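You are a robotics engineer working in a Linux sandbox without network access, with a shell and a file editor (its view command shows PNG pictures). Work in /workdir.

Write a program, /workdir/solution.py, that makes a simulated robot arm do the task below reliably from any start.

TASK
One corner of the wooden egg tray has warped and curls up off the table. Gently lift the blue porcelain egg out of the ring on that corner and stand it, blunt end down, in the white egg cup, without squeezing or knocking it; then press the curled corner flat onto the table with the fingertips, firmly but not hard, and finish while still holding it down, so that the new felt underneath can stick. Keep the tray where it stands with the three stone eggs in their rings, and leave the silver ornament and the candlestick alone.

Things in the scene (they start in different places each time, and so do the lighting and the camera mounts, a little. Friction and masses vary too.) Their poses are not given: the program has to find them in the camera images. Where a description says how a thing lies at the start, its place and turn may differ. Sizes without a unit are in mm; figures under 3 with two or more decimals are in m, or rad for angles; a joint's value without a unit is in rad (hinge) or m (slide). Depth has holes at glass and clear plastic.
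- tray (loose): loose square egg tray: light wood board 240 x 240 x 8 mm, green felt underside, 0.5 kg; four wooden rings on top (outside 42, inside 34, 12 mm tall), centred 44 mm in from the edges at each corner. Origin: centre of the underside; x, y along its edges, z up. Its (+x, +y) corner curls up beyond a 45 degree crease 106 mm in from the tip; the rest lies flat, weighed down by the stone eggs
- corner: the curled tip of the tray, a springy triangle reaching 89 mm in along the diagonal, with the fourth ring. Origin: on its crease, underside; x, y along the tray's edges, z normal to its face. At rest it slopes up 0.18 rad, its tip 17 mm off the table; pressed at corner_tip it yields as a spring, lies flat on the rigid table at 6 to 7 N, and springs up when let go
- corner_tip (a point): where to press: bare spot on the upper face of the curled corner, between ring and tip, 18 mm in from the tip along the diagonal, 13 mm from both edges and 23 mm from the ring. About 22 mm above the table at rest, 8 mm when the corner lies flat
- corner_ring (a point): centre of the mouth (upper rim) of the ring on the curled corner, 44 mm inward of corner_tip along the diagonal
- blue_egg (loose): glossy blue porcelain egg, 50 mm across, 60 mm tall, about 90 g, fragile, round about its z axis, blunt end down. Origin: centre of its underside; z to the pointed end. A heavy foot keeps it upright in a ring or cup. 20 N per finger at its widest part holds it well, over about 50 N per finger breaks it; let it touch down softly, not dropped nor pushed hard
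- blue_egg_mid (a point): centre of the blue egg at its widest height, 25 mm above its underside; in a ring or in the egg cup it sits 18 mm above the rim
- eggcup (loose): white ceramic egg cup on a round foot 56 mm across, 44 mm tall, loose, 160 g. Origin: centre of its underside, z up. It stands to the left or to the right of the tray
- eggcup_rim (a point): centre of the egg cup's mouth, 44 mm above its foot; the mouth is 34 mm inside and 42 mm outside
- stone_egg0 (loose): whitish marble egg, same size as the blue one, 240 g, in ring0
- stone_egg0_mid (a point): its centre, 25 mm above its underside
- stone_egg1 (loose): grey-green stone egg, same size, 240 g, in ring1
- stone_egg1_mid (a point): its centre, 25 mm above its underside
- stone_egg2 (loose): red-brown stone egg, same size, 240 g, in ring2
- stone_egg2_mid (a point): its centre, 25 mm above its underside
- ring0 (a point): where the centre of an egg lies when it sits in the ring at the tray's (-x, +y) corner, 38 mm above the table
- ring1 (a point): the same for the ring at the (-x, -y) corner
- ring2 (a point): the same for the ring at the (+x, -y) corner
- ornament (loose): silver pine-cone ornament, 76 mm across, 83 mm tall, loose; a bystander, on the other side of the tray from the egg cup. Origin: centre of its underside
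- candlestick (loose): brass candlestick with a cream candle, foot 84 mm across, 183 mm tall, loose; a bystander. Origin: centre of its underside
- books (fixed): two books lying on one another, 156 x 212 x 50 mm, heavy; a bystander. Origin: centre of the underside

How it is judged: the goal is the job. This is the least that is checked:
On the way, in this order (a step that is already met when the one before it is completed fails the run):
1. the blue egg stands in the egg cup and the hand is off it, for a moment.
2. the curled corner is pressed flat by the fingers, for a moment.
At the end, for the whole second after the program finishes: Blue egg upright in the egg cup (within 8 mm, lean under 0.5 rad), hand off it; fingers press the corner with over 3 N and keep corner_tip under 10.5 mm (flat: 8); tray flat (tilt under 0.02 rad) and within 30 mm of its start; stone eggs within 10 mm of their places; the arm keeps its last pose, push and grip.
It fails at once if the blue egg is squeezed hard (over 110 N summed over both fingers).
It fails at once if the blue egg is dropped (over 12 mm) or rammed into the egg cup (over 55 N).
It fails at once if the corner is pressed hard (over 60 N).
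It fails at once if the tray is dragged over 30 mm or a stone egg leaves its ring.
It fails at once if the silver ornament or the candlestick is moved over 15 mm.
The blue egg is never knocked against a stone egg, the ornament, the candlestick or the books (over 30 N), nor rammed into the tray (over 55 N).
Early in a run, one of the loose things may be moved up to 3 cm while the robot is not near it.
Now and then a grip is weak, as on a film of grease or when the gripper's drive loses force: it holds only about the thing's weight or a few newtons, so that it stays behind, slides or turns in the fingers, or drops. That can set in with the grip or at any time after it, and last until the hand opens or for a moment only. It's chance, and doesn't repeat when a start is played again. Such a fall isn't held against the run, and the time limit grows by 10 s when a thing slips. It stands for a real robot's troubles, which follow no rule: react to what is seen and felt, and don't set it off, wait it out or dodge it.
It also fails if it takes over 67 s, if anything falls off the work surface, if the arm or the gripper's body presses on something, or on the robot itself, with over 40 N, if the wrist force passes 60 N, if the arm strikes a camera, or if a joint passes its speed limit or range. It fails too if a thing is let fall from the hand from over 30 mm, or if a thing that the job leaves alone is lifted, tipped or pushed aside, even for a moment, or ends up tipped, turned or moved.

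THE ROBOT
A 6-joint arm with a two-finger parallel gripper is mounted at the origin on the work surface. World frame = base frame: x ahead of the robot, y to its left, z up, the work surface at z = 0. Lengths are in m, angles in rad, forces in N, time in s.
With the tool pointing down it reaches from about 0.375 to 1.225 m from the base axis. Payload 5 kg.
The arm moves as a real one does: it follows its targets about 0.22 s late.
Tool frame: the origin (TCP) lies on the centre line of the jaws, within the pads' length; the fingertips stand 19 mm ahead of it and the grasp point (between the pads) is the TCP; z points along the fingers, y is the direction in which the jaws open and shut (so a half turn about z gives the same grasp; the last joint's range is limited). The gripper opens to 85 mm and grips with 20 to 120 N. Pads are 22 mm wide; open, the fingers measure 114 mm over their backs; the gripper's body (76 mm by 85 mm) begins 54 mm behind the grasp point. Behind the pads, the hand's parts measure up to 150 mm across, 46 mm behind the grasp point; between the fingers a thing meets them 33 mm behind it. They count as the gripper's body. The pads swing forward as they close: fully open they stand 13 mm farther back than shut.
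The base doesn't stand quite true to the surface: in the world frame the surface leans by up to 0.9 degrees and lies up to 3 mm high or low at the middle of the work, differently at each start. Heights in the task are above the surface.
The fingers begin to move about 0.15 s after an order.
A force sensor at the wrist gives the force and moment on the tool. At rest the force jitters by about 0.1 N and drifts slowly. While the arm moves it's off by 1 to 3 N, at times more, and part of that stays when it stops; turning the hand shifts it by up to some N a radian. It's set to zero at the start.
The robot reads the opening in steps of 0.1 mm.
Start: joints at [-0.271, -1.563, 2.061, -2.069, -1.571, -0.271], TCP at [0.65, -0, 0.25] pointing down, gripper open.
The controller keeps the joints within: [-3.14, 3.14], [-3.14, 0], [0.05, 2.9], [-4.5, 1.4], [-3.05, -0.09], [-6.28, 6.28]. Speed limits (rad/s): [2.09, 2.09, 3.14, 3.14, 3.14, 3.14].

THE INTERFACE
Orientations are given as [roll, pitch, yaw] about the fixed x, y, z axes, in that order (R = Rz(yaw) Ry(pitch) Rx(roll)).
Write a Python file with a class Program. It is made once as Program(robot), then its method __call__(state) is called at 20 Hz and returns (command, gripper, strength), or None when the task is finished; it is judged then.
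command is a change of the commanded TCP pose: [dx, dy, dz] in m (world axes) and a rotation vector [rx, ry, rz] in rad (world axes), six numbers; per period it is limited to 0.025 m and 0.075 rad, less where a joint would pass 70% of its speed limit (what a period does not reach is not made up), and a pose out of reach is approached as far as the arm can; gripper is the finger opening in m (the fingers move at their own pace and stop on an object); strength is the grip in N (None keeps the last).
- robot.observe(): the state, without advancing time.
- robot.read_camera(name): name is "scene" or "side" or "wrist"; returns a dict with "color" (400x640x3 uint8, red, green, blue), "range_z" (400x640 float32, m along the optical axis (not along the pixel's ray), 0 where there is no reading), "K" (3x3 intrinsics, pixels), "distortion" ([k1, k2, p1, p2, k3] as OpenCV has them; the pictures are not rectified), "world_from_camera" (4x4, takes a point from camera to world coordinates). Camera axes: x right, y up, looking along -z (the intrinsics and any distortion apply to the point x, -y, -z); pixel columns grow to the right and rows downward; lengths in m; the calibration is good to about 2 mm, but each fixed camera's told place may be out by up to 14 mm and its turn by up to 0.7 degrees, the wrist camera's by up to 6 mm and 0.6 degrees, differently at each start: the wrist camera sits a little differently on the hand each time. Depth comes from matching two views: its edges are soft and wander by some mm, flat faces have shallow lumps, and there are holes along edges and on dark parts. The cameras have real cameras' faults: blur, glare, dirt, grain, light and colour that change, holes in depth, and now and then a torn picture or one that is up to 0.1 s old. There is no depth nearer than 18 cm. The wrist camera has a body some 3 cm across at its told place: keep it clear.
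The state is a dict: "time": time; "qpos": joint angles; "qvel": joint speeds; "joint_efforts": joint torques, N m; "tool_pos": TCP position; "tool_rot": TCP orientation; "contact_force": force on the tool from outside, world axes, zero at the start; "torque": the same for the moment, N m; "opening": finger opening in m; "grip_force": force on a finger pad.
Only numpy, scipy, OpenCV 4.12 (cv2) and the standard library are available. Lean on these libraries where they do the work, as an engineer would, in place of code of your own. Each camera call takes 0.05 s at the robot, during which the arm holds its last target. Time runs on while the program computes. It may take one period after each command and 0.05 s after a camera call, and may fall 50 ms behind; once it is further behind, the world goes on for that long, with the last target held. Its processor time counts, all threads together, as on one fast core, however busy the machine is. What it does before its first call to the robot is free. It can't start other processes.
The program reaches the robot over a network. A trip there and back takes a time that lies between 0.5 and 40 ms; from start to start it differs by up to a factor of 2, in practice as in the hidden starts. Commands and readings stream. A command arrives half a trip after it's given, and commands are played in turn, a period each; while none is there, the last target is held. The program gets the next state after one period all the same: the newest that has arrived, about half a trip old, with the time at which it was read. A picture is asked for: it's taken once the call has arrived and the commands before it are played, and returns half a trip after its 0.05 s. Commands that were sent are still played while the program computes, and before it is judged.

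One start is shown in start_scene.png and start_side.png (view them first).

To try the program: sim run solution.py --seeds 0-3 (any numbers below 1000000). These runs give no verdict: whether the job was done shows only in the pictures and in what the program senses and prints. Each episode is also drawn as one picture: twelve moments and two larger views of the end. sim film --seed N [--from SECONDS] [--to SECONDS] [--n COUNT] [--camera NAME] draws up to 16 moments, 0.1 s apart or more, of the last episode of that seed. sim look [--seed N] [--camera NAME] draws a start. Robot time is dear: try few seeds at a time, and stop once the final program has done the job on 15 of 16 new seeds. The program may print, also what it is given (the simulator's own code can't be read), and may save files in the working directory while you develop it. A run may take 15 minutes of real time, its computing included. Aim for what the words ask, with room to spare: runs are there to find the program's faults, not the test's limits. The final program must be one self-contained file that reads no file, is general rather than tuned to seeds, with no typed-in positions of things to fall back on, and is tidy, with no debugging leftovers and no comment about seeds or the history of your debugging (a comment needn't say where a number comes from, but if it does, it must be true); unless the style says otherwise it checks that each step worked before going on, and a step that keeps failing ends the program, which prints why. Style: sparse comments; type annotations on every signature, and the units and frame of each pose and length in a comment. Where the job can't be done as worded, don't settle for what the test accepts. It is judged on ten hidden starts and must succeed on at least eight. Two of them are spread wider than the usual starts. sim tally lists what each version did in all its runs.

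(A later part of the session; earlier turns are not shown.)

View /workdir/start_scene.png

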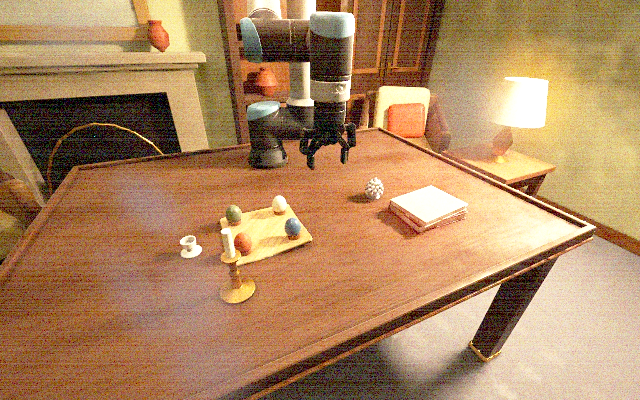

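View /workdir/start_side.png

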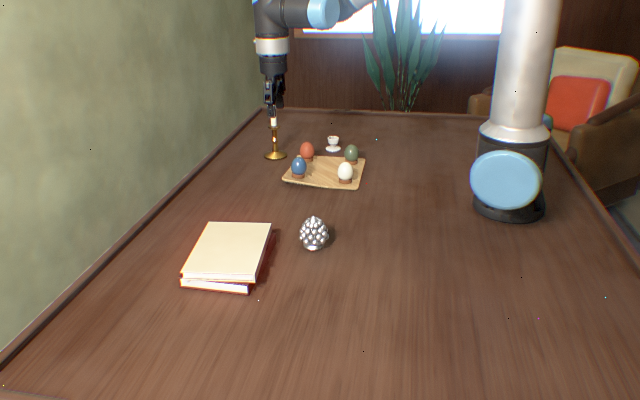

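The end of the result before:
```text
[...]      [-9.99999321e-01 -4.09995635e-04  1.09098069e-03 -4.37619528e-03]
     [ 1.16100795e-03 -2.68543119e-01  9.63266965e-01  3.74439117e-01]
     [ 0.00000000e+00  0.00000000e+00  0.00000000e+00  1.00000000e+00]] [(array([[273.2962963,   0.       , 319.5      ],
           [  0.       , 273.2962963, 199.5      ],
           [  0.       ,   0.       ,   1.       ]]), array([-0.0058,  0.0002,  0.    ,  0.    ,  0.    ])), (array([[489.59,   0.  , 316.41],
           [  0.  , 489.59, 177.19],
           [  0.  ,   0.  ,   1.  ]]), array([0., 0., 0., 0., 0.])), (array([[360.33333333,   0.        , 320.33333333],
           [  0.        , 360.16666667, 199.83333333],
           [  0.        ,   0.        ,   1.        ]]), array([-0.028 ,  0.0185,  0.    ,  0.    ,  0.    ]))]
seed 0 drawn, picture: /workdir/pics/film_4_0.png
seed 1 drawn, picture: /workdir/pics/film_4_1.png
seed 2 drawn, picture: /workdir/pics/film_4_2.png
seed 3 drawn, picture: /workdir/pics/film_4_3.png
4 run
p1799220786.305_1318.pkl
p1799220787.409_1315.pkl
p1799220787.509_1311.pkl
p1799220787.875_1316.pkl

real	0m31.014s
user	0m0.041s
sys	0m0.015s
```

```bash
cd /workdir; cat > viz.py <<'E'
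import numpy as np, cv2, pickle, glob, sys
def cloud(c):
    u,v=np.meshgrid(np.arange(640.),np.arange(400.))
    n=cv2.undistortPoints(np.stack([u,v],-1).reshape(-1,1,2),c['K'],c['distortion']).reshape(400,640,2)
    z=c['range_z']; P=np.stack([n[...,0]*z,-n[...,1]*z,-z],-1); T=c['world_from_camera']
    return P@T[:3,:3].T+T[:3,3]
def hv(c,lo=-.01,hi=.09):
    P=cloud(c); h=np.clip((P[...,2]-lo)/(hi-lo),0,1)
    im=cv2.applyColorMap((h*255).astype(np.uint8),cv2.COLORMAP_TURBO); im[c['range_z']==0]=0
    return im
if __name__=='__main__':
  for k,f in enumerate(sorted(glob.glob('data/p*.pkl'))):
    shots,log=pickle.load(open(f,'rb'))
    ims=[np.hstack([c['color'][...,::-1],hv(c)]) for n,c,s in shots]
    cv2.imwrite(f'v{k}.png',np.hstack([np.vstack(ims[:4]),np.vstack(ims[4:])]))
    print(shots[0][1]['world_from_camera'][:3,3],shots[1][1]['world_from_camera'][:3,3])
E
python3 viz.py
```

View /workdir/v0.png

View /workdir/v1.png

View /workdir/pics/film_4_0.png

```text
[ 1.22878114 -0.30433257  0.54870454] [0.25822452 1.28401035 0.6276881 ]
[ 1.23364192 -0.29395727  0.5381265 ] [0.28472574 1.27059885 0.67441853]
[ 1.21847675 -0.30565415  0.56213781] [0.28836951 1.2499207  0.63715657]
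[ 1.23093302 -0.3196056   0.50809487] [0.29595541 1.26922192 0.64161755]
```

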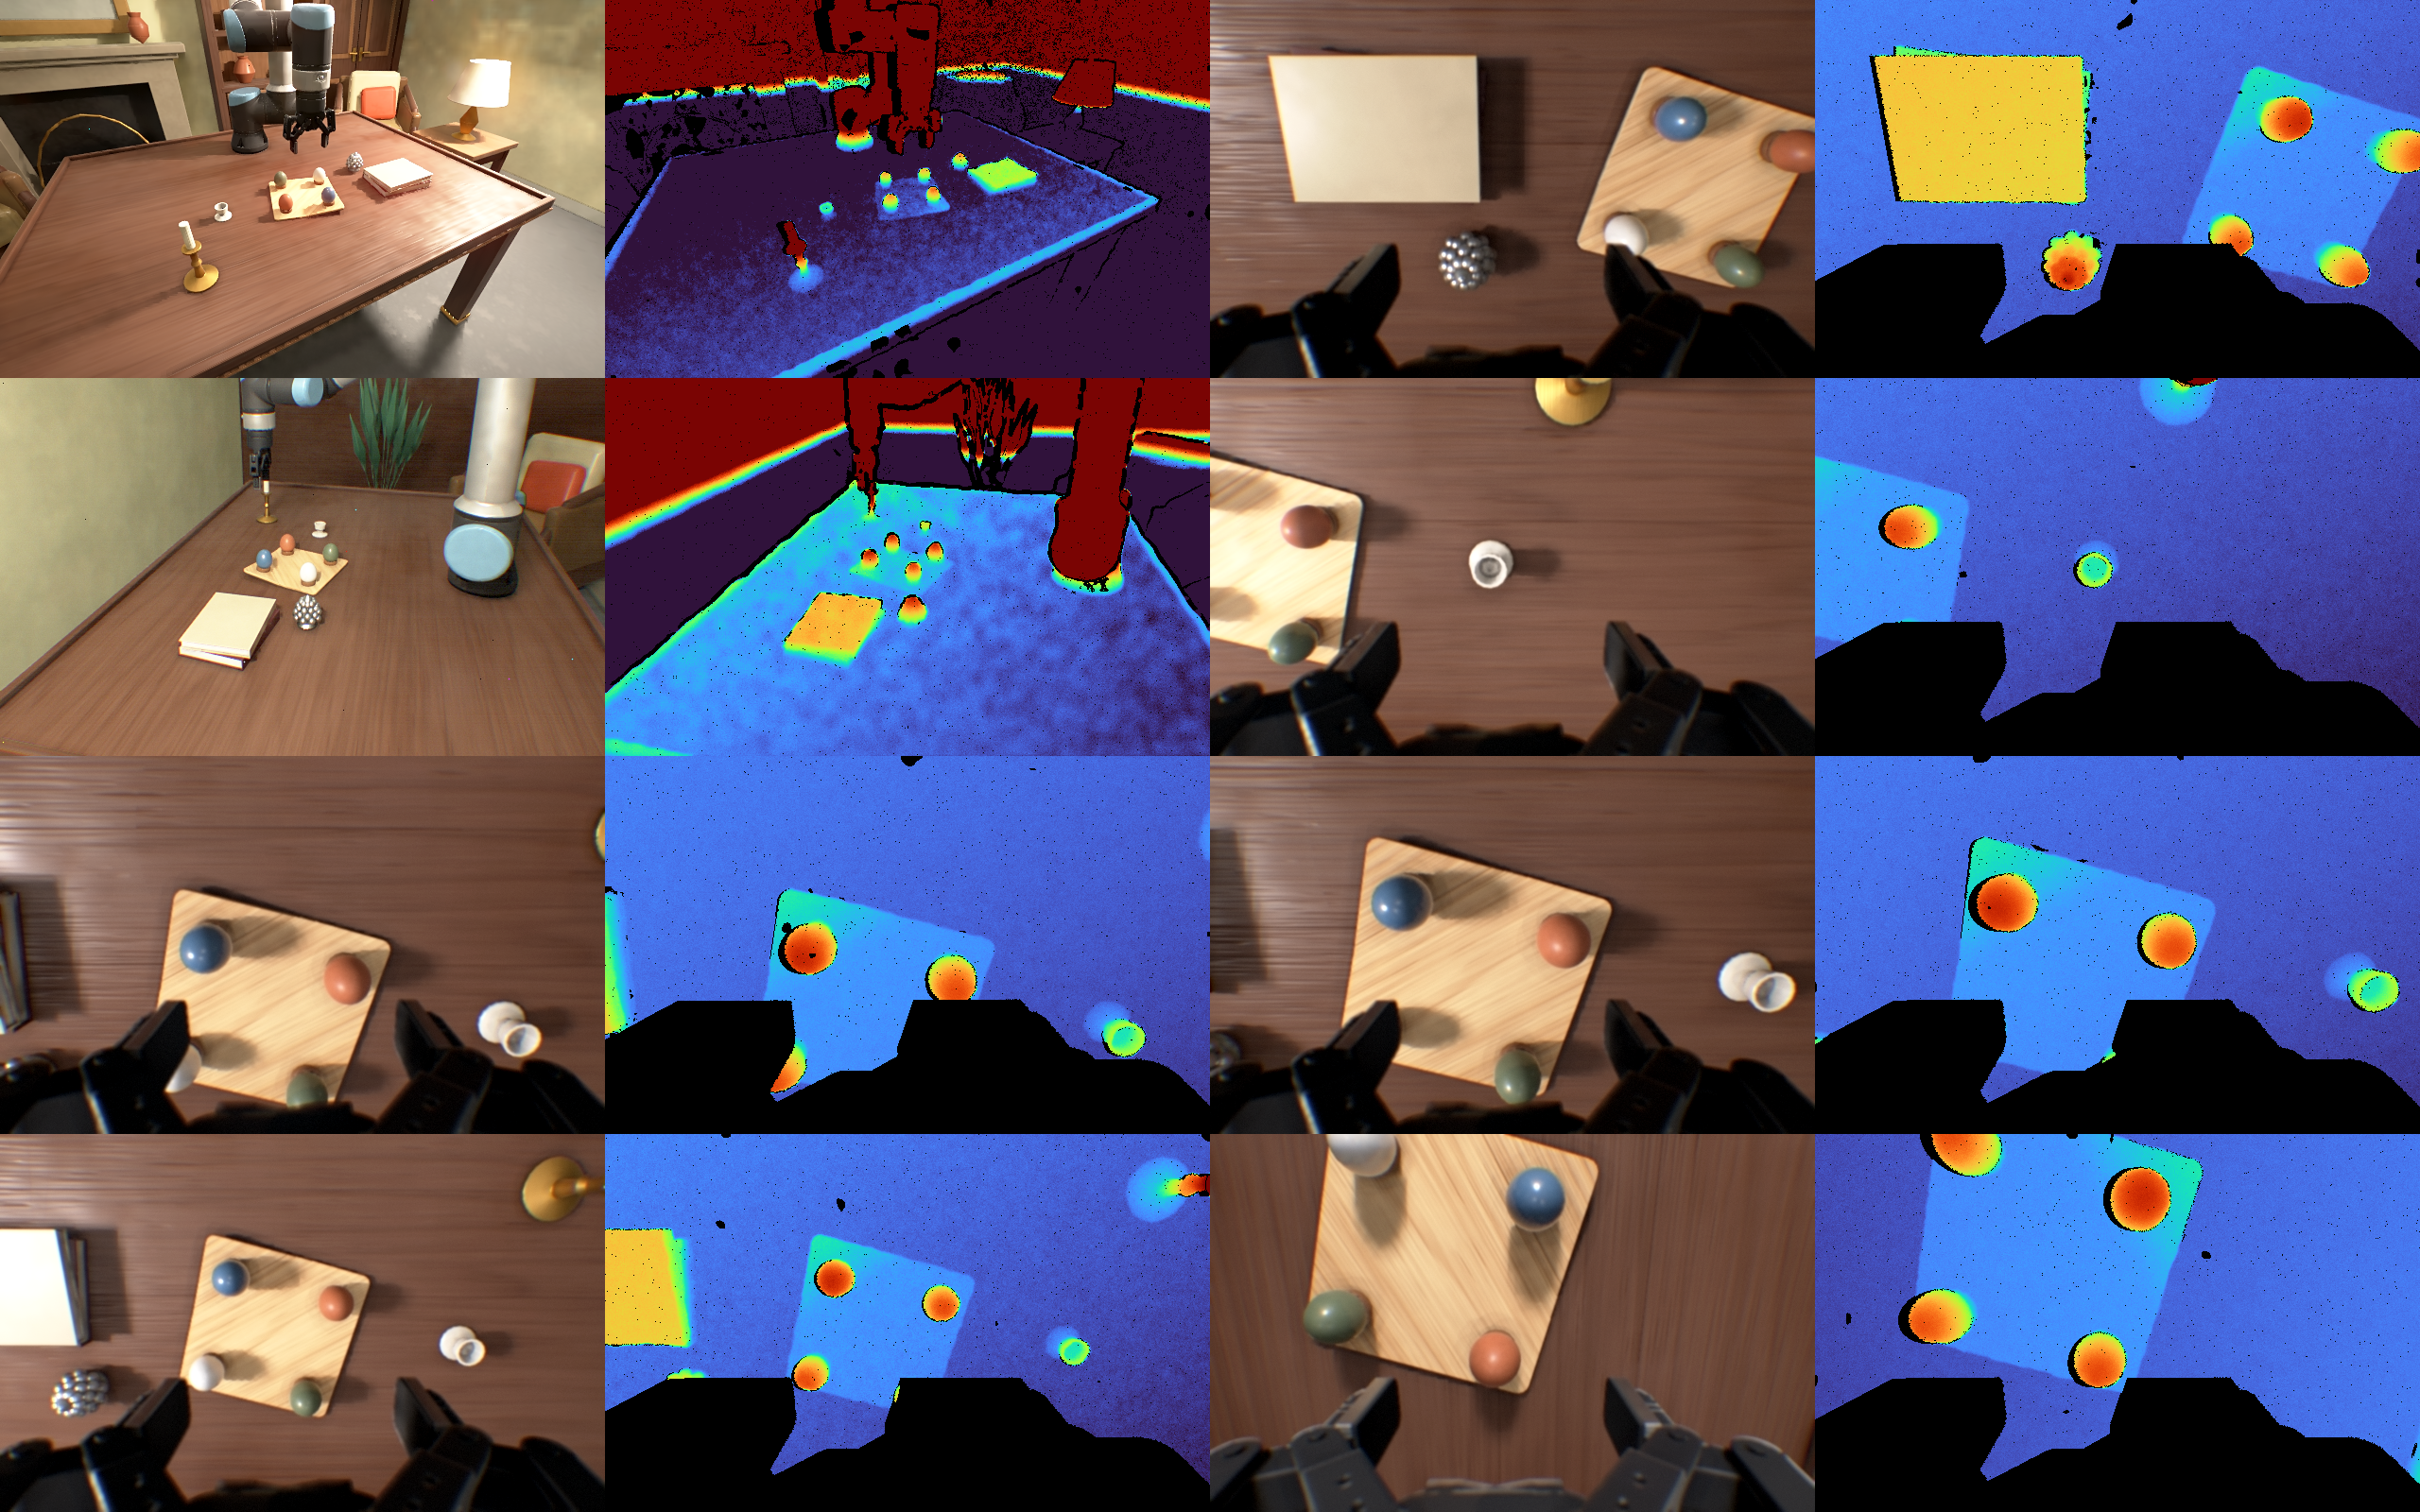

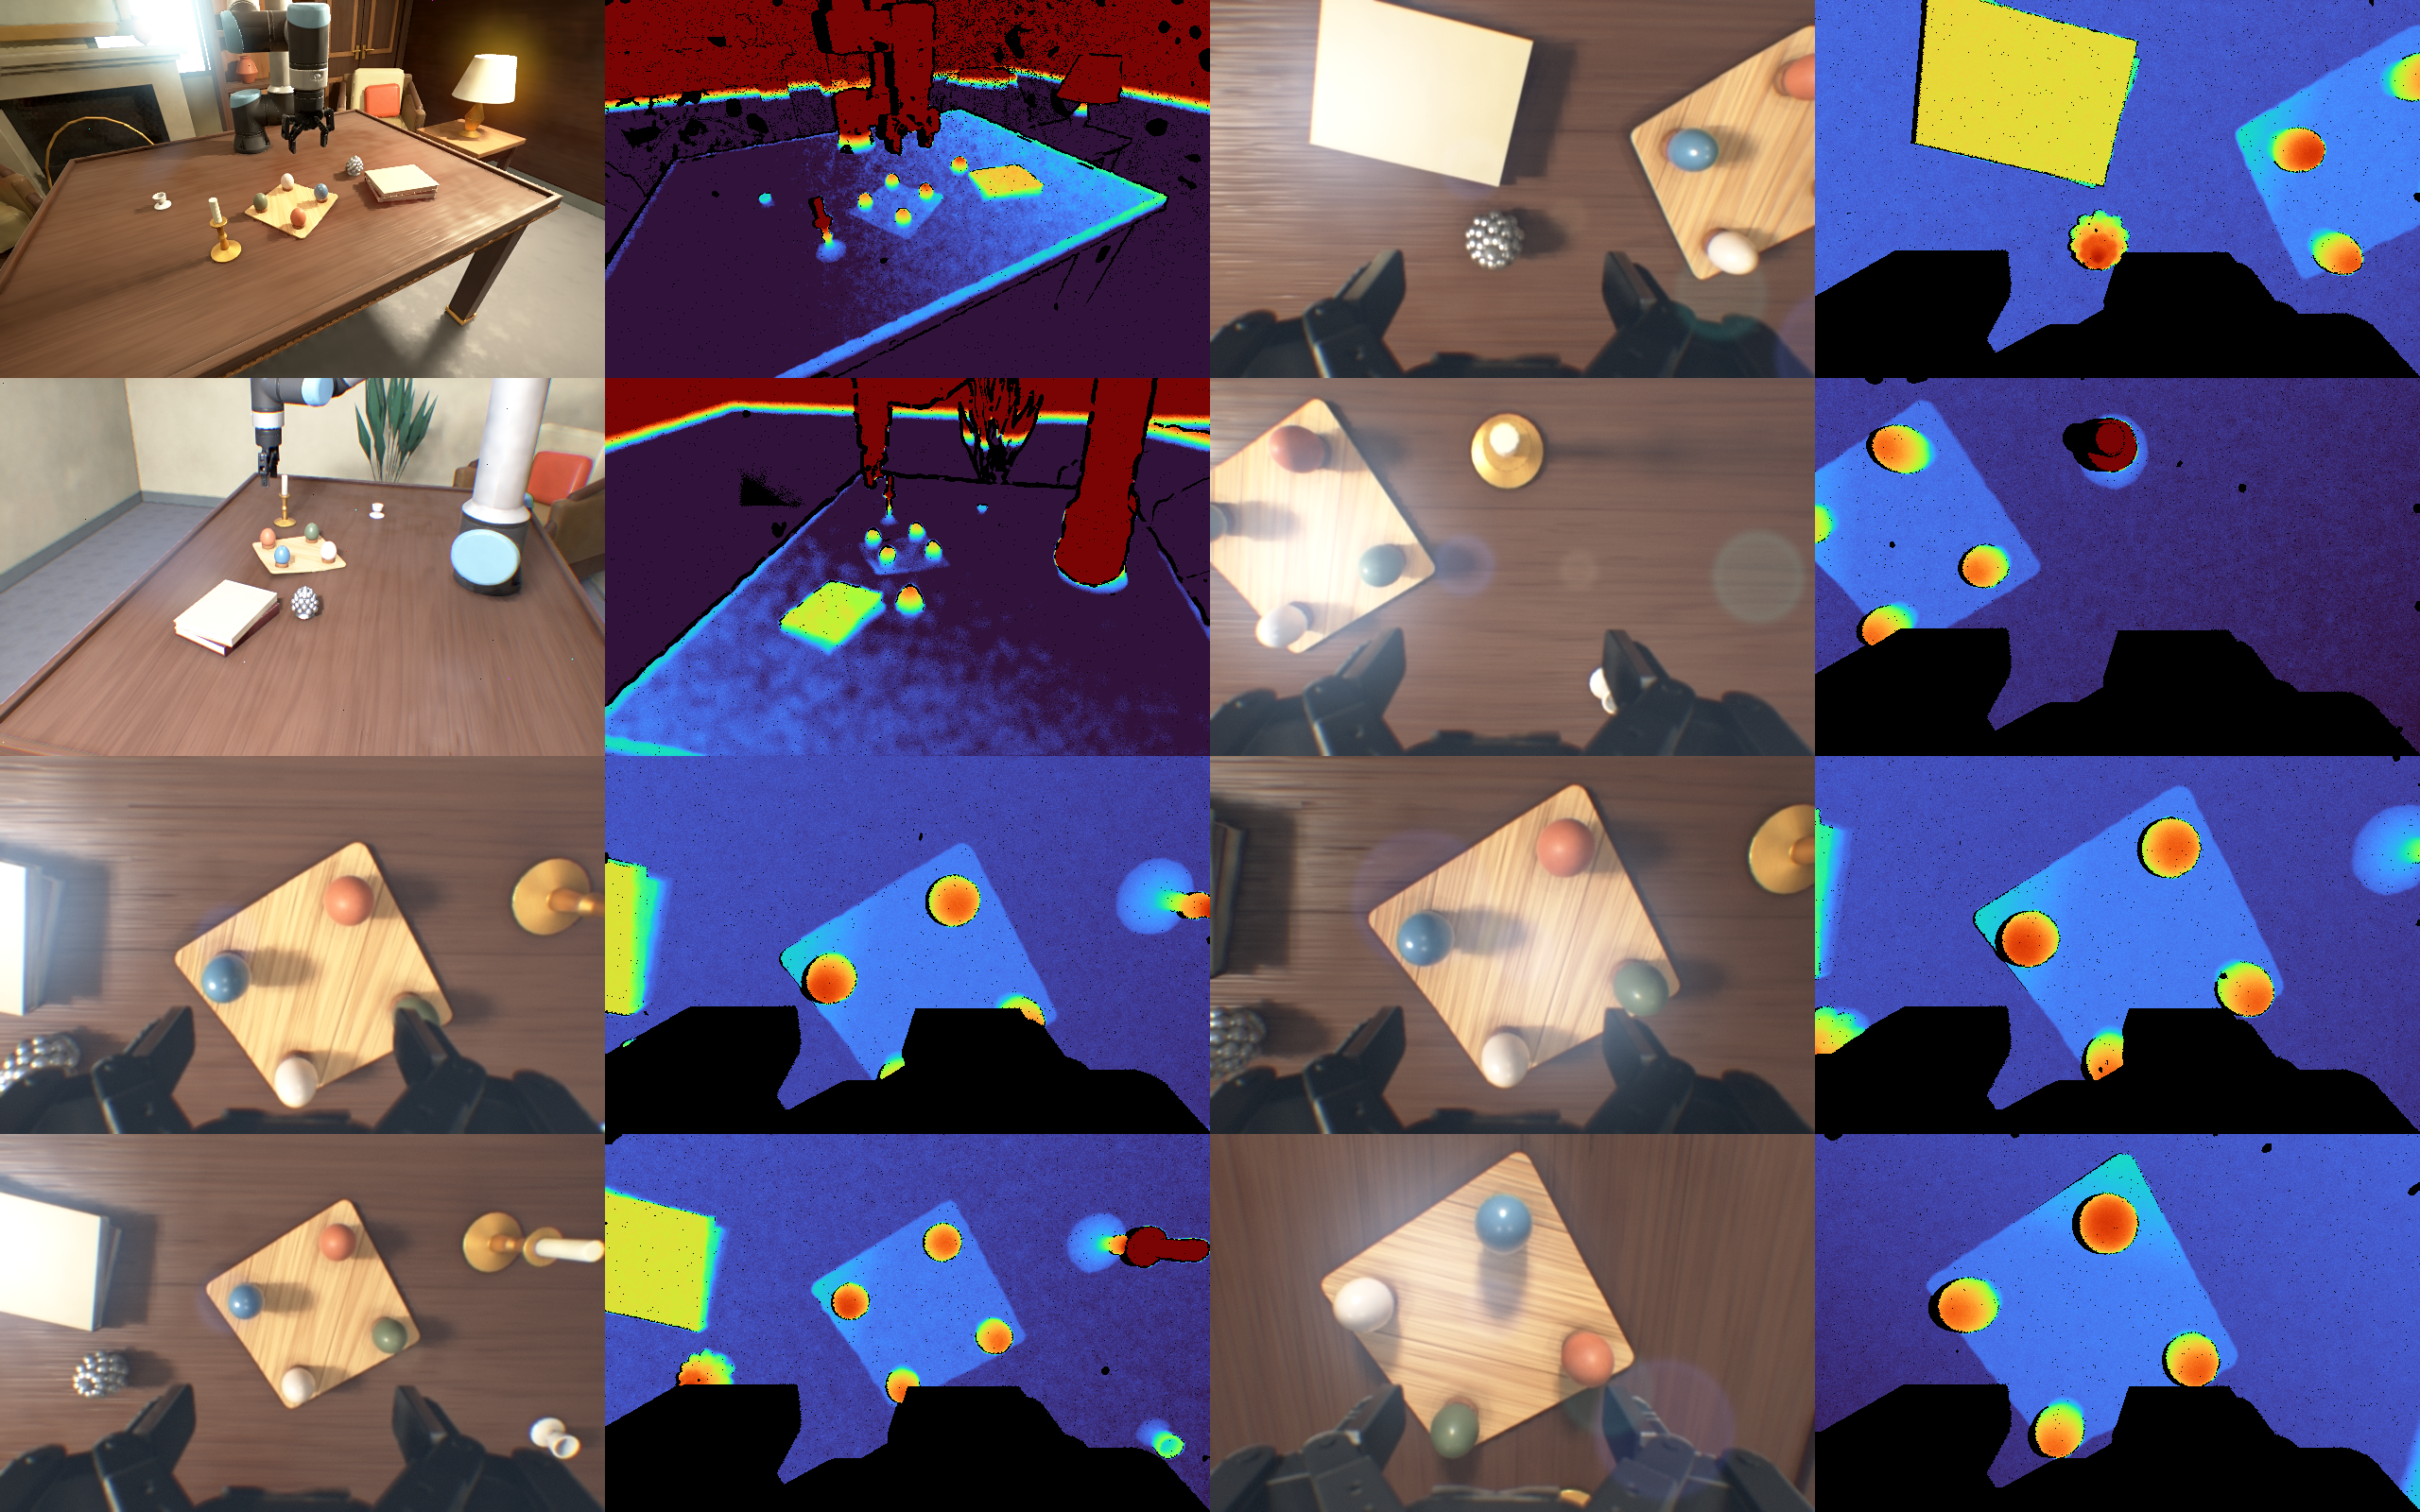

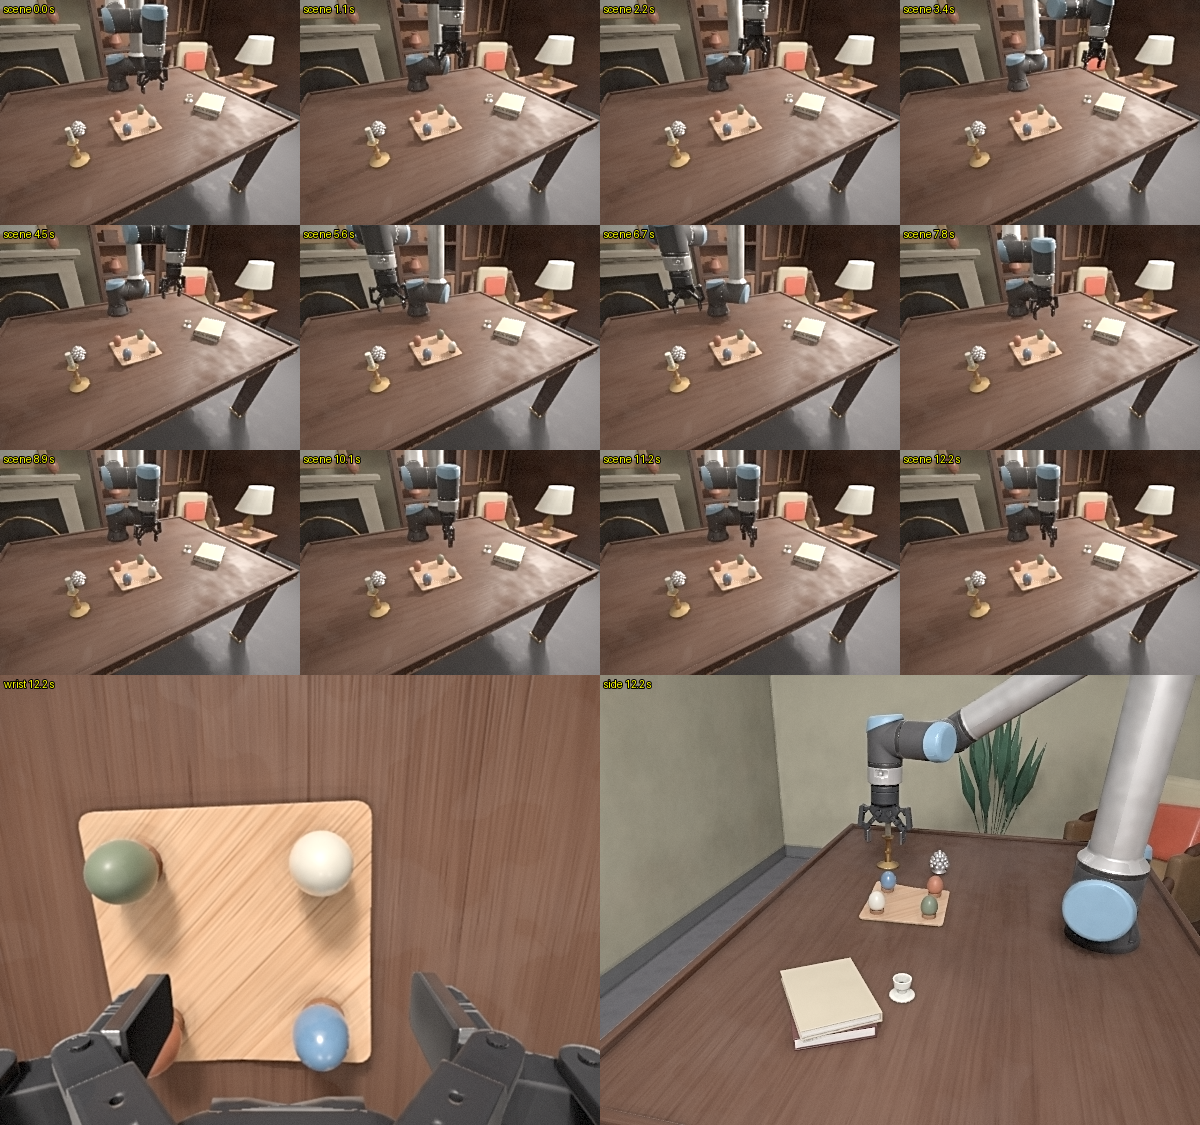

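```bash
cd /workdir; cat > an.py <<'E'
from viz import *
from scipy.optimize import least_squares
from scipy import ndimage as ni
np.set_printoptions(precision=2,suppress=True,linewidth=160)
def plane(P,ok):
    p=P[::4,::4][ok[::4,::4]]; p=p[np.abs(p[:,2])<.025]
    A=np.c_[p[:,0]-.6,p[:,1],np.ones(len(p))]; c=np.array([0,0,np.percentile(p[:,2],35)])
    for t in (.006,.004,.003,.002,.002,.002):
        m=np.abs(p[:,2]-A@c)<t; c=np.linalg.lstsq(A[m],p[m,2],rcond=None)[0]
    return c,np.std((p[:,2]-A@c)[m])
def res(x,p):
    a=np.array([x[3],x[4],1]);a/=np.linalg.norm(a)
    d=p-x[:3]; t=d@a; r2=np.maximum((d*d).sum(1)-t*t,0); R=x[5] if len(x)>5 else .025; b=np.where(t>0,x[6] if len(x)>5 else .035,R)
    k=np.sqrt(r2/R**2+t*t/b**2); g=np.sqrt(r2/R**4+t*t/b**4)
    return k*(k-1)/g
for k,f in enumerate(sorted(glob.glob('data/p*.pkl'))):
    shots,log=pickle.load(open(f,'rb')); print(f)
    for n,c,s in shots[2:]:
        P=cloud(c); ok=c['range_z']>0; pl,sd=plane(P,ok)
        print(s['tool_pos'],'plane',pl*1e3,'sd %.2f'%(sd*1e3))
        h=P[...,2]-(P[...,0]-.6)*pl[0]-P[...,1]*pl[1]-pl[2]
        L,N=ni.label(ok&(h>.04))
        for i in range(1,N+1):
            m=L==i
            if m.sum()<500: continue
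            m=ni.binary_erosion(ni.binary_closing(m),iterations=2)&ok
            p=P[m]
            if len(p)<100 or not .066<h[m].max()<.088 or np.ptp(p[:,0])>.06 or np.ptp(p[:,0])<.035 or abs(p[0,1])>.2: continue
            x0=np.r_[p[:,:2].mean(0),p[:,2].max()-.035,0,0]
            r=least_squares(res,x0,args=(p,),loss='soft_l1',f_scale=.0005,x_scale=[1,1,1,50,50])
            r2=least_squares(lambda x:res(np.r_[x,0,0],p),x0[:3],loss='soft_l1',f_scale=.0005)
            r3=least_squares(res,np.r_[r.x,.025,.035],args=(p,),loss='soft_l1',f_scale=.0005,x_scale=[1,1,1,50,50,1,1])
            print('   ',np.median(c['color'][m],0),r.x[:3]*1e3,r.x[3:],'%.2f'%(r.fun.std()*1e3),'up',r2.x*1e3,'%.2f'%(r2.fun.std()*1e3),r3.x[5:]*1e3,'top %.1f'%(np.percentile(h[m],98)*1e3))
E
python3 an.py; python3 -c "
import pickle,glob,numpy as np
np.set_printoptions(precision=4,suppress=True,linewidth=160)
s,l=pickle.load(open(sorted(glob.glob('data/p*'))[0],'rb'))
for x in l[:75:2]: print('%.3f'%x['time'],x['tool_pos'],x['contact_force'])"
```

```text
data/p1799220786.305_1318.pkl
[ 0.65 -0.    0.25] plane [12.18  8.3   1.15] sd 0.77
    [78. 83. 99.] [624.25  92.58  45.5 ] [-0.06 -0.02] 0.61 up [623.65  92.27  45.46] 0.63 [23.9 32.8] top 78.4
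    [182. 103.  72.] [587.45 -51.09  38.2 ] [0.   0.01] 0.62 up [587.45 -50.96  38.2 ] 0.62 [25.02 35.2 ] top 72.6
[ 0.62 -0.    0.38] plane [12.21  8.35  1.01] sd 0.88
    [ 86.   97.  120.5] [622.4   92.03  44.96] [ 0.06 -0.06] 0.77 up [623.06  91.4   44.9 ] 0.78 [22.69 29.78] top 78.4
    [198. 113.  78.] [587.59 -51.01  37.85] [ 0.   -0.01] 0.69 up [587.65 -51.1   37.85] 0.69 [24.28 35.12] top 72.8
    [200. 194. 191.] [482.24 137.47  37.83] [0.08 0.01] 0.77 up [483.08 137.68  37.84] 0.78 [26.02 38.45] top 71.9
[0.58 0.28 0.3 ] plane [12.12  8.56 -0.25] sd 0.82
    [ 84. 109. 135.] [622.69  91.01  43.98] [-0.03  0.09] 0.70 up [622.39  91.8   43.97] 0.72 [22.97 30.73] top 78.1
    [164.  90.  60.] [586.39 -51.97  37.14] [0.01 0.02] 0.88 up [586.47 -51.89  37.29] 0.88 [23.89 34.57] top 69.6
    [227. 215. 203.] [481.05 135.79  36.75] [0.06 0.09] 0.75 up [481.58 136.59  36.79] 0.78 [23.62 33.68] top 72.4
    [101. 105.  79.] [439.    -9.2   35.33] [0.09 0.02] 0.88 up [439.82  -9.15  35.41] 0.90 [24.8 33.9] top 72.5
[ 0.58 -0.28  0.3 ] plane [12.32  7.91  1.99] sd 0.83
    [125.  74.  58.] [589.54 -49.33  39.3 ] [-0.07 -0.16] 0.75 up [588.71 -50.8   39.24] 0.83 [24.15 33.98] top 72.6
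[ 0.6  -0.    0.22] plane [12.04  8.26  1.  ] sd 0.77
    [71. 77. 87.] [623.88  92.15  45.19] [-0.03 -0.04] 0.58 up [623.52  91.67  45.17] 0.58 [25.3  36.29] top 78.1
    [179. 102.  71.] [587.64 -51.12  37.93] [ 0.   -0.04] 0.57 up [587.68 -51.53  37.93] 0.57 [25.99 37.78] top 72.4
[ 0.6  -0.    0.22] plane [11.78  1.41  1.  ] sd 0.75
    [143. 123. 114.] [482.64 136.81  37.29] [-0.02 -0.1 ] 0.70 up [482.28 136.05  37.57] 0.71 [24.35 33.85] top 72.1
    [ 83.5  99.  123. ] [622.73  91.41  44.63] [ 0.03 -0.03] 0.54 up [623.12  91.06  44.62] 0.54 [24.22 32.51] top 78.3
    [105. 111.  87.] [440.97 -10.84  36.86] [0.01 0.05] 0.63 up [441.03 -10.29  36.87] 0.64 [24.83 34.15] top 72.6
    [194. 111.  77.] [587.49 -52.13  38.41] [-0.02 -0.02] 0.58 up [587.25 -52.29  38.4 ] 0.58 [24.42 33.11] top 72.6
data/p1799220787.409_1315.pkl
[ 0.65 -0.    0.25] plane [ 3.18  5.08 -2.8 ] sd 0.79
    [236. 144. 106.] [670.18 -50.79  34.82] [0.   0.06] 0.60 up [670.22 -50.13  34.79] 0.60 [24.59 35.19] top 72.9
    [112. 129. 148.] [589.62  74.19  40.78] [0.06 0.04] 0.63 up [590.21  74.65  40.76] 0.64 [25.32 35.57] top 78.2
[ 0.62 -0.    0.38] plane [ 3.15  5.03 -3.29] sd 0.89
    [221. 131.  97.] [670.35 -50.02  34.53] [-0.01 -0.11] 0.72 up [670.25 -51.27  34.47] 0.73 [22.11 27.25] top 72.8
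    [106.  131.5 156. ] [590.43  74.31  40.04] [-0.   -0.03] 0.74 up [590.36  73.92  40.04] 0.74 [24.25 36.32] top 78.6
    [133. 136. 106.] [ 538.52 -129.22   33.47] [0.04 0.04] 0.79 up [ 538.98 -128.83   33.46] 0.79 [28.58 44.99] top 72.4
[0.58 0.28 0.3 ] plane [ 2.7   5.3  -1.52] sd 0.83
    [121. 155. 176.] [587.46  72.89  41.88] [0.08 0.02] 0.70 up [588.24  73.02  41.88] 0.72 [24.79 34.07] top 78.1
    [253. 240. 222.] [457.52   1.87  35.67] [ 0.04 -0.02] 0.87 up [457.98   1.62  35.66] 0.88 [25.39 38.8 ] top 72.6
[ 0.58 -0.28  0.3 ] plane [ 3.26  4.82 -4.48] sd 0.82
    [157. 130. 135.] [672.57 -50.13  33.25] [ 0.02 -0.02] 0.74 up [672.83 -50.34  33.26] 0.74 [24.68 35.5 ] top 72.8
    [154. 173. 185.] [ 541.05 -128.26   32.49] [0.05 0.06] 0.73 up [ 541.6  -127.61   32.43] 0.75 [22.51 29.85] top 72.8
[ 0.6  -0.    0.22] plane [ 3.06  5.11 -2.7 ] sd 0.76
    [214. 136. 115.] [670.71 -50.73  35.18] [-0.06  0.01] 0.57 up [669.98 -50.65  35.15] 0.58 [24.12 32.39] top 72.9
    [108. 127. 145.] [590.22  74.85  40.72] [ 0.06 -0.02] 0.57 up [590.84  74.62  40.7 ] 0.58 [23.38 29.18] top 77.9
    [140. 151. 142.] [ 538.85 -128.12   34.45] [-0.02 -0.  ] 0.63 up [ 538.63 -128.1    34.43] 0.63 [24.66 33.88] top 72.8
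[ 0.6  -0.    0.22] plane [ 8.99 10.55 -2.7 ] sd 0.75
    [130. 156. 178.] [596.84  71.72  41.34] [-0.01 -0.03] 0.54 up [596.69  71.4   41.33] 0.54 [23.51 28.94] top 78.3
    [243. 232. 221.] [466.32  -0.69  33.91] [0.06 0.04] 0.65 up [466.91  -0.31  33.9 ] 0.67 [25.56 36.91] top 72.8
    [219. 134. 102.] [677.18 -53.7   35.29] [-0.11 -0.  ] 0.61 up [676.02 -53.81  35.25] 0.63 [25.13 36.74] top 72.7
    [122. 129. 105.] [ 544.49 -130.98   33.3 ] [-0.01 -0.05] 0.68 up [ 544.42 -131.37   33.22] 0.69 [23.47 30.93] top 72.7
data/p1799220787.509_1311.pkl
[ 0.65 -0.    0.25] plane [-1.92 16.12  4.75] sd 0.77
    [209. 246. 255.] [ 618.39 -130.72   45.84] [ 0.   -0.03] 0.63 up [ 618.46 -131.01   45.82] 0.64 [23.49 31.31] top 78.3
    [255. 255. 255.] [616.31  16.68  42.5 ] [ 0.04 -0.01] 0.56 up [616.75  16.58  42.5 ] 0.56 [24.49 34.41] top 72.6
[ 0.62 -0.    0.38] plane [-1.97 16.17  4.83] sd 0.88
    [230. 255. 255.] [ 617.41 -130.64   45.65] [0.1  0.06] 0.79 up [ 618.56 -130.02   45.59] 0.82 [27.2  43.71] top 78.1
    [255. 255. 255.] [616.26  18.83  42.53] [ 0.08 -0.11] 0.70 up [617.18  17.46  42.4 ] 0.72 [24.91 35.66] top 72.8
[0.58 0.28 0.3 ] plane [-2.2  16.45  2.4 ] sd 0.81
    [255. 255. 255.] [615.29  17.65  40.26] [ 0.05 -0.03] 0.81 up [615.83  17.27  40.28] 0.81 [24.22 29.96] top 72.0
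    [209. 221. 175.] [463.87  11.49  40.28] [0.1  0.01] 0.79 up [464.78  11.43  40.35] 0.80 [24.3  31.09] top 72.1
[ 0.58 -0.28  0.3 ] plane [-1.75 15.64  6.75] sd 0.82
    [193. 212. 232.] [ 618.54 -130.31   47.97] [ 0.04 -0.07] 0.66 up [ 618.99 -130.91   47.96] 0.69 [23.84 32.91] top 78.5
    [255. 255. 255.] [617.91  17.51  44.42] [-0.04 -0.1 ] 0.87 up [617.45  16.81  44.71] 0.89 [29.34 50.13] top 71.8
    [209. 215. 207.] [464.76   9.21  44.68] [0.11 0.07] 0.92 up [465.91  10.02  44.63] 0.94 [30.16 55.36] top 72.7
[ 0.6  -0.    0.22] plane [-2.02 16.09  4.63] sd 0.75
    [198. 238. 254.] [ 618.06 -131.07   45.44] [0.04 0.01] 0.59 up [ 618.46 -130.99   45.44] 0.59 [25.48 36.7 ] top 78.0
    [255. 255. 252.] [616.92  16.5   42.31] [ 0.01 -0.01] 0.52 up [617.02  16.44  42.31] 0.52 [26.14 40.58] top 72.7
[ 0.6  -0.    0.22] plane [-7.01  6.57  4.65] sd 0.75
    [255. 255. 255.] [621.07  12.47  41.83] [0.01 0.07] 0.59 up [621.15  13.22  41.79] 0.60 [23.43 31.66] top 72.0
    [193. 206. 167.] [469.14   7.1   43.15] [ 0.03 -0.02] 0.61 up [469.41   6.86  43.14] 0.61 [24.56 34.75] top 72.6
data/p1799220787.875_1316.pkl
[ 0.65 -0.    0.25] plane [-14.94   1.01   0.08] sd 0.78
    [146.  83.  69.] [634.61 189.48  37.19] [ 0.07 -0.01] 0.67 up [635.35 189.45  37.19] 0.68 [23.93 31.84] top 72.5
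    [113. 108.  93.] [587.41  44.27  38.1 ] [0.08 0.02] 0.62 up [588.21  44.53  38.08] 0.64 [22.78 29.77] top 73.0
[0.62 0.   0.38] plane [-15.09   1.03  -0.14] sd 0.89
    [150.  84.  69.] [635.51 190.19  36.91] [ 0.   -0.08] 0.79 up [635.52 189.31  36.87] 0.81 [23.96 35.44] top 72.7
    [118. 106.  92.] [587.13  44.73  37.45] [0.11 0.04] 0.74 up [588.49  45.19  37.35] 0.77 [23.85 34.07] top 72.8
[0.58 0.28 0.3 ] plane [-15.09   1.35  -0.76] sd 0.82
    [127.  66.  47.] [633.7  188.77  36.45] [0.04 0.02] 0.65 up [634.12 188.94  36.43] 0.66 [27.06 43.52] top 72.7
    [77. 80. 62.] [587.67  43.34  37.36] [-0.02  0.07] 0.75 up [587.49  44.02  37.37] 0.76 [24.9  36.35] top 73.1
    [204. 193. 179.] [442.28  91.96  39.36] [ 0.07 -0.06] 0.76 up [443.03  91.34  39.32] 0.77 [23.54 31.37] top 72.6
[ 0.58 -0.28  0.3 ] plane [-14.8    0.6    0.26] sd 0.82
    [101.  91.  91.] [588.68  45.4   37.37] [ 0.05 -0.12] 0.88 up [589.2   44.82  38.14] 0.89 [24.56 33.12] top 68.0
[ 0.6  -0.    0.22] plane [-15.07   1.08  -0.03] sd 0.75
    [131.  74.  60.] [635.37 189.98  37.33] [ 0.01 -0.05] 0.70 up [635.5  189.51  37.36] 0.71 [25.53 38.79] top 72.7
    [105. 102.  88.] [587.61  44.59  37.82] [0.07 0.  ] 0.59 up [588.33  44.63  37.79] 0.60 [23.91 31.56] top 72.6
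[0.6  0.   0.22] plane [-13.22  -3.21  -0.09] sd 0.75
    [240. 231. 219.] [441.33  83.89  39.41] [0.06 0.  ] 0.66 up [441.85  83.95  39.41] 0.67 [23.78 32.17] top 72.8
    [105.   97.5  77. ] [586.97  37.42  37.74] [-0.   -0.03] 0.54 up [586.95  37.06  37.74] 0.54 [24.4  32.91] top 72.9
0.000 [0.65   0.     0.2503] [0. 0. 0.]
0.258 [ 0.65   -0.      0.2504] [ 0.0066  0.0671 -0.1729]
0.358 [ 0.6497 -0.      0.2514] [-0.0091 -0.0602 -1.0962]
0.458 [0.6486 0.     0.2558] [-0.2797 -1.1414 -1.0259]
0.558 [ 0.6465 -0.      0.265 ] [-0.411   0.3578  0.079 ]
0.658 [ 0.6435 -0.0001  0.2784] [ 0.0419  0.6284 -0.2419]
0.758 [ 0.6399 -0.0001  0.2948] [-0.4053  0.0265 -0.5408]
0.858 [ 0.6358 -0.0001  0.313 ] [ 0.6331  2.0381 -0.5144]
0.958 [ 0.6317 -0.0001  0.3314] [-0.1829  0.2981 -0.2784]
1.058 [ 0.6278 -0.0001  0.3483] [ 0.1231  0.8128 -1.3408]
1.158 [ 0.6245 -0.0001  0.3625] [ 0.3906  0.7076 -0.0325]
1.258 [ 0.6222 -0.0001  0.3722] [-0.1968 -0.7298  0.4563]
1.358 [ 0.6209 -0.0001  0.377 ] [-0.1415 -0.693   0.7573]
1.458 [ 0.6204 -0.      0.3789] [ 0.3166 -0.0844  0.0127]
1.558 [ 0.6202 -0.      0.3796] [-0.1359 -0.3879 -0.3015]
1.658 [ 0.6201 -0.      0.3798] [-0.1696  0.1452 -0.1268]
1.758 [ 0.62   -0.      0.3799] [-0.2153 -0.1495 -0.0688]
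1.908 [0.62   0.0001 0.38  ] [ 0.0922 -0.2453 -0.5916]
2.008 [0.6198 0.0017 0.3795] [-0.1216 -0.5148 -0.02  ]
2.108 [0.6189 0.0087 0.3776] [-0.9889 -0.6853  0.6997]
2.208 [0.617  0.0231 0.3735] [ 0.1383 -1.3161  0.2306]
2.308 [0.6142 0.0445 0.3674] [ 1.8016 -1.2449 -0.3236]
2.408 [0.6106 0.0716 0.3596] [-0.5577 -1.8935  2.9723]
2.508 [0.6065 0.1027 0.3507] [-1.0425 -1.2175 -0.1806]
2.608 [0.6019 0.1359 0.3412] [ 0.2314 -0.1673 -2.1098]
2.708 [0.5972 0.1694 0.3316] [ 0.6775 -0.248  -1.333 ]
2.808 [0.5925 0.2012 0.3226] [ 0.1688  0.6177 -0.7063]
2.908 [0.5882 0.2294 0.3145] [-1.237   0.8734 -2.5249]
3.008 [0.5846 0.2521 0.308 ] [-1.1324  0.7235 -0.492 ]
3.108 [0.5821 0.2673 0.3036] [-2.0547  1.9376 -1.1692]
3.208 [0.5808 0.2749 0.3014] [-0.5097  0.0253 -0.555 ]
3.308 [0.5803 0.2781 0.3005] [ 0.0322 -0.1422 -0.047 ]
3.408 [0.5801 0.2793 0.3002] [-0.131  -0.2228 -0.2427]
3.508 [0.58   0.2797 0.3001] [-0.1493 -0.071  -0.0727]
3.608 [0.58   0.2799 0.3   ] [-0.2794 -0.2871 -0.2933]
3.758 [0.58   0.2799 0.3   ] [-0.1736 -0.1471 -0.1018]
3.858 [0.58   0.2787 0.3   ] [-0.5056  1.009  -0.4341]
3.958 [0.58   0.2734 0.3   ] [0.0422 0.4818 0.2662]
```

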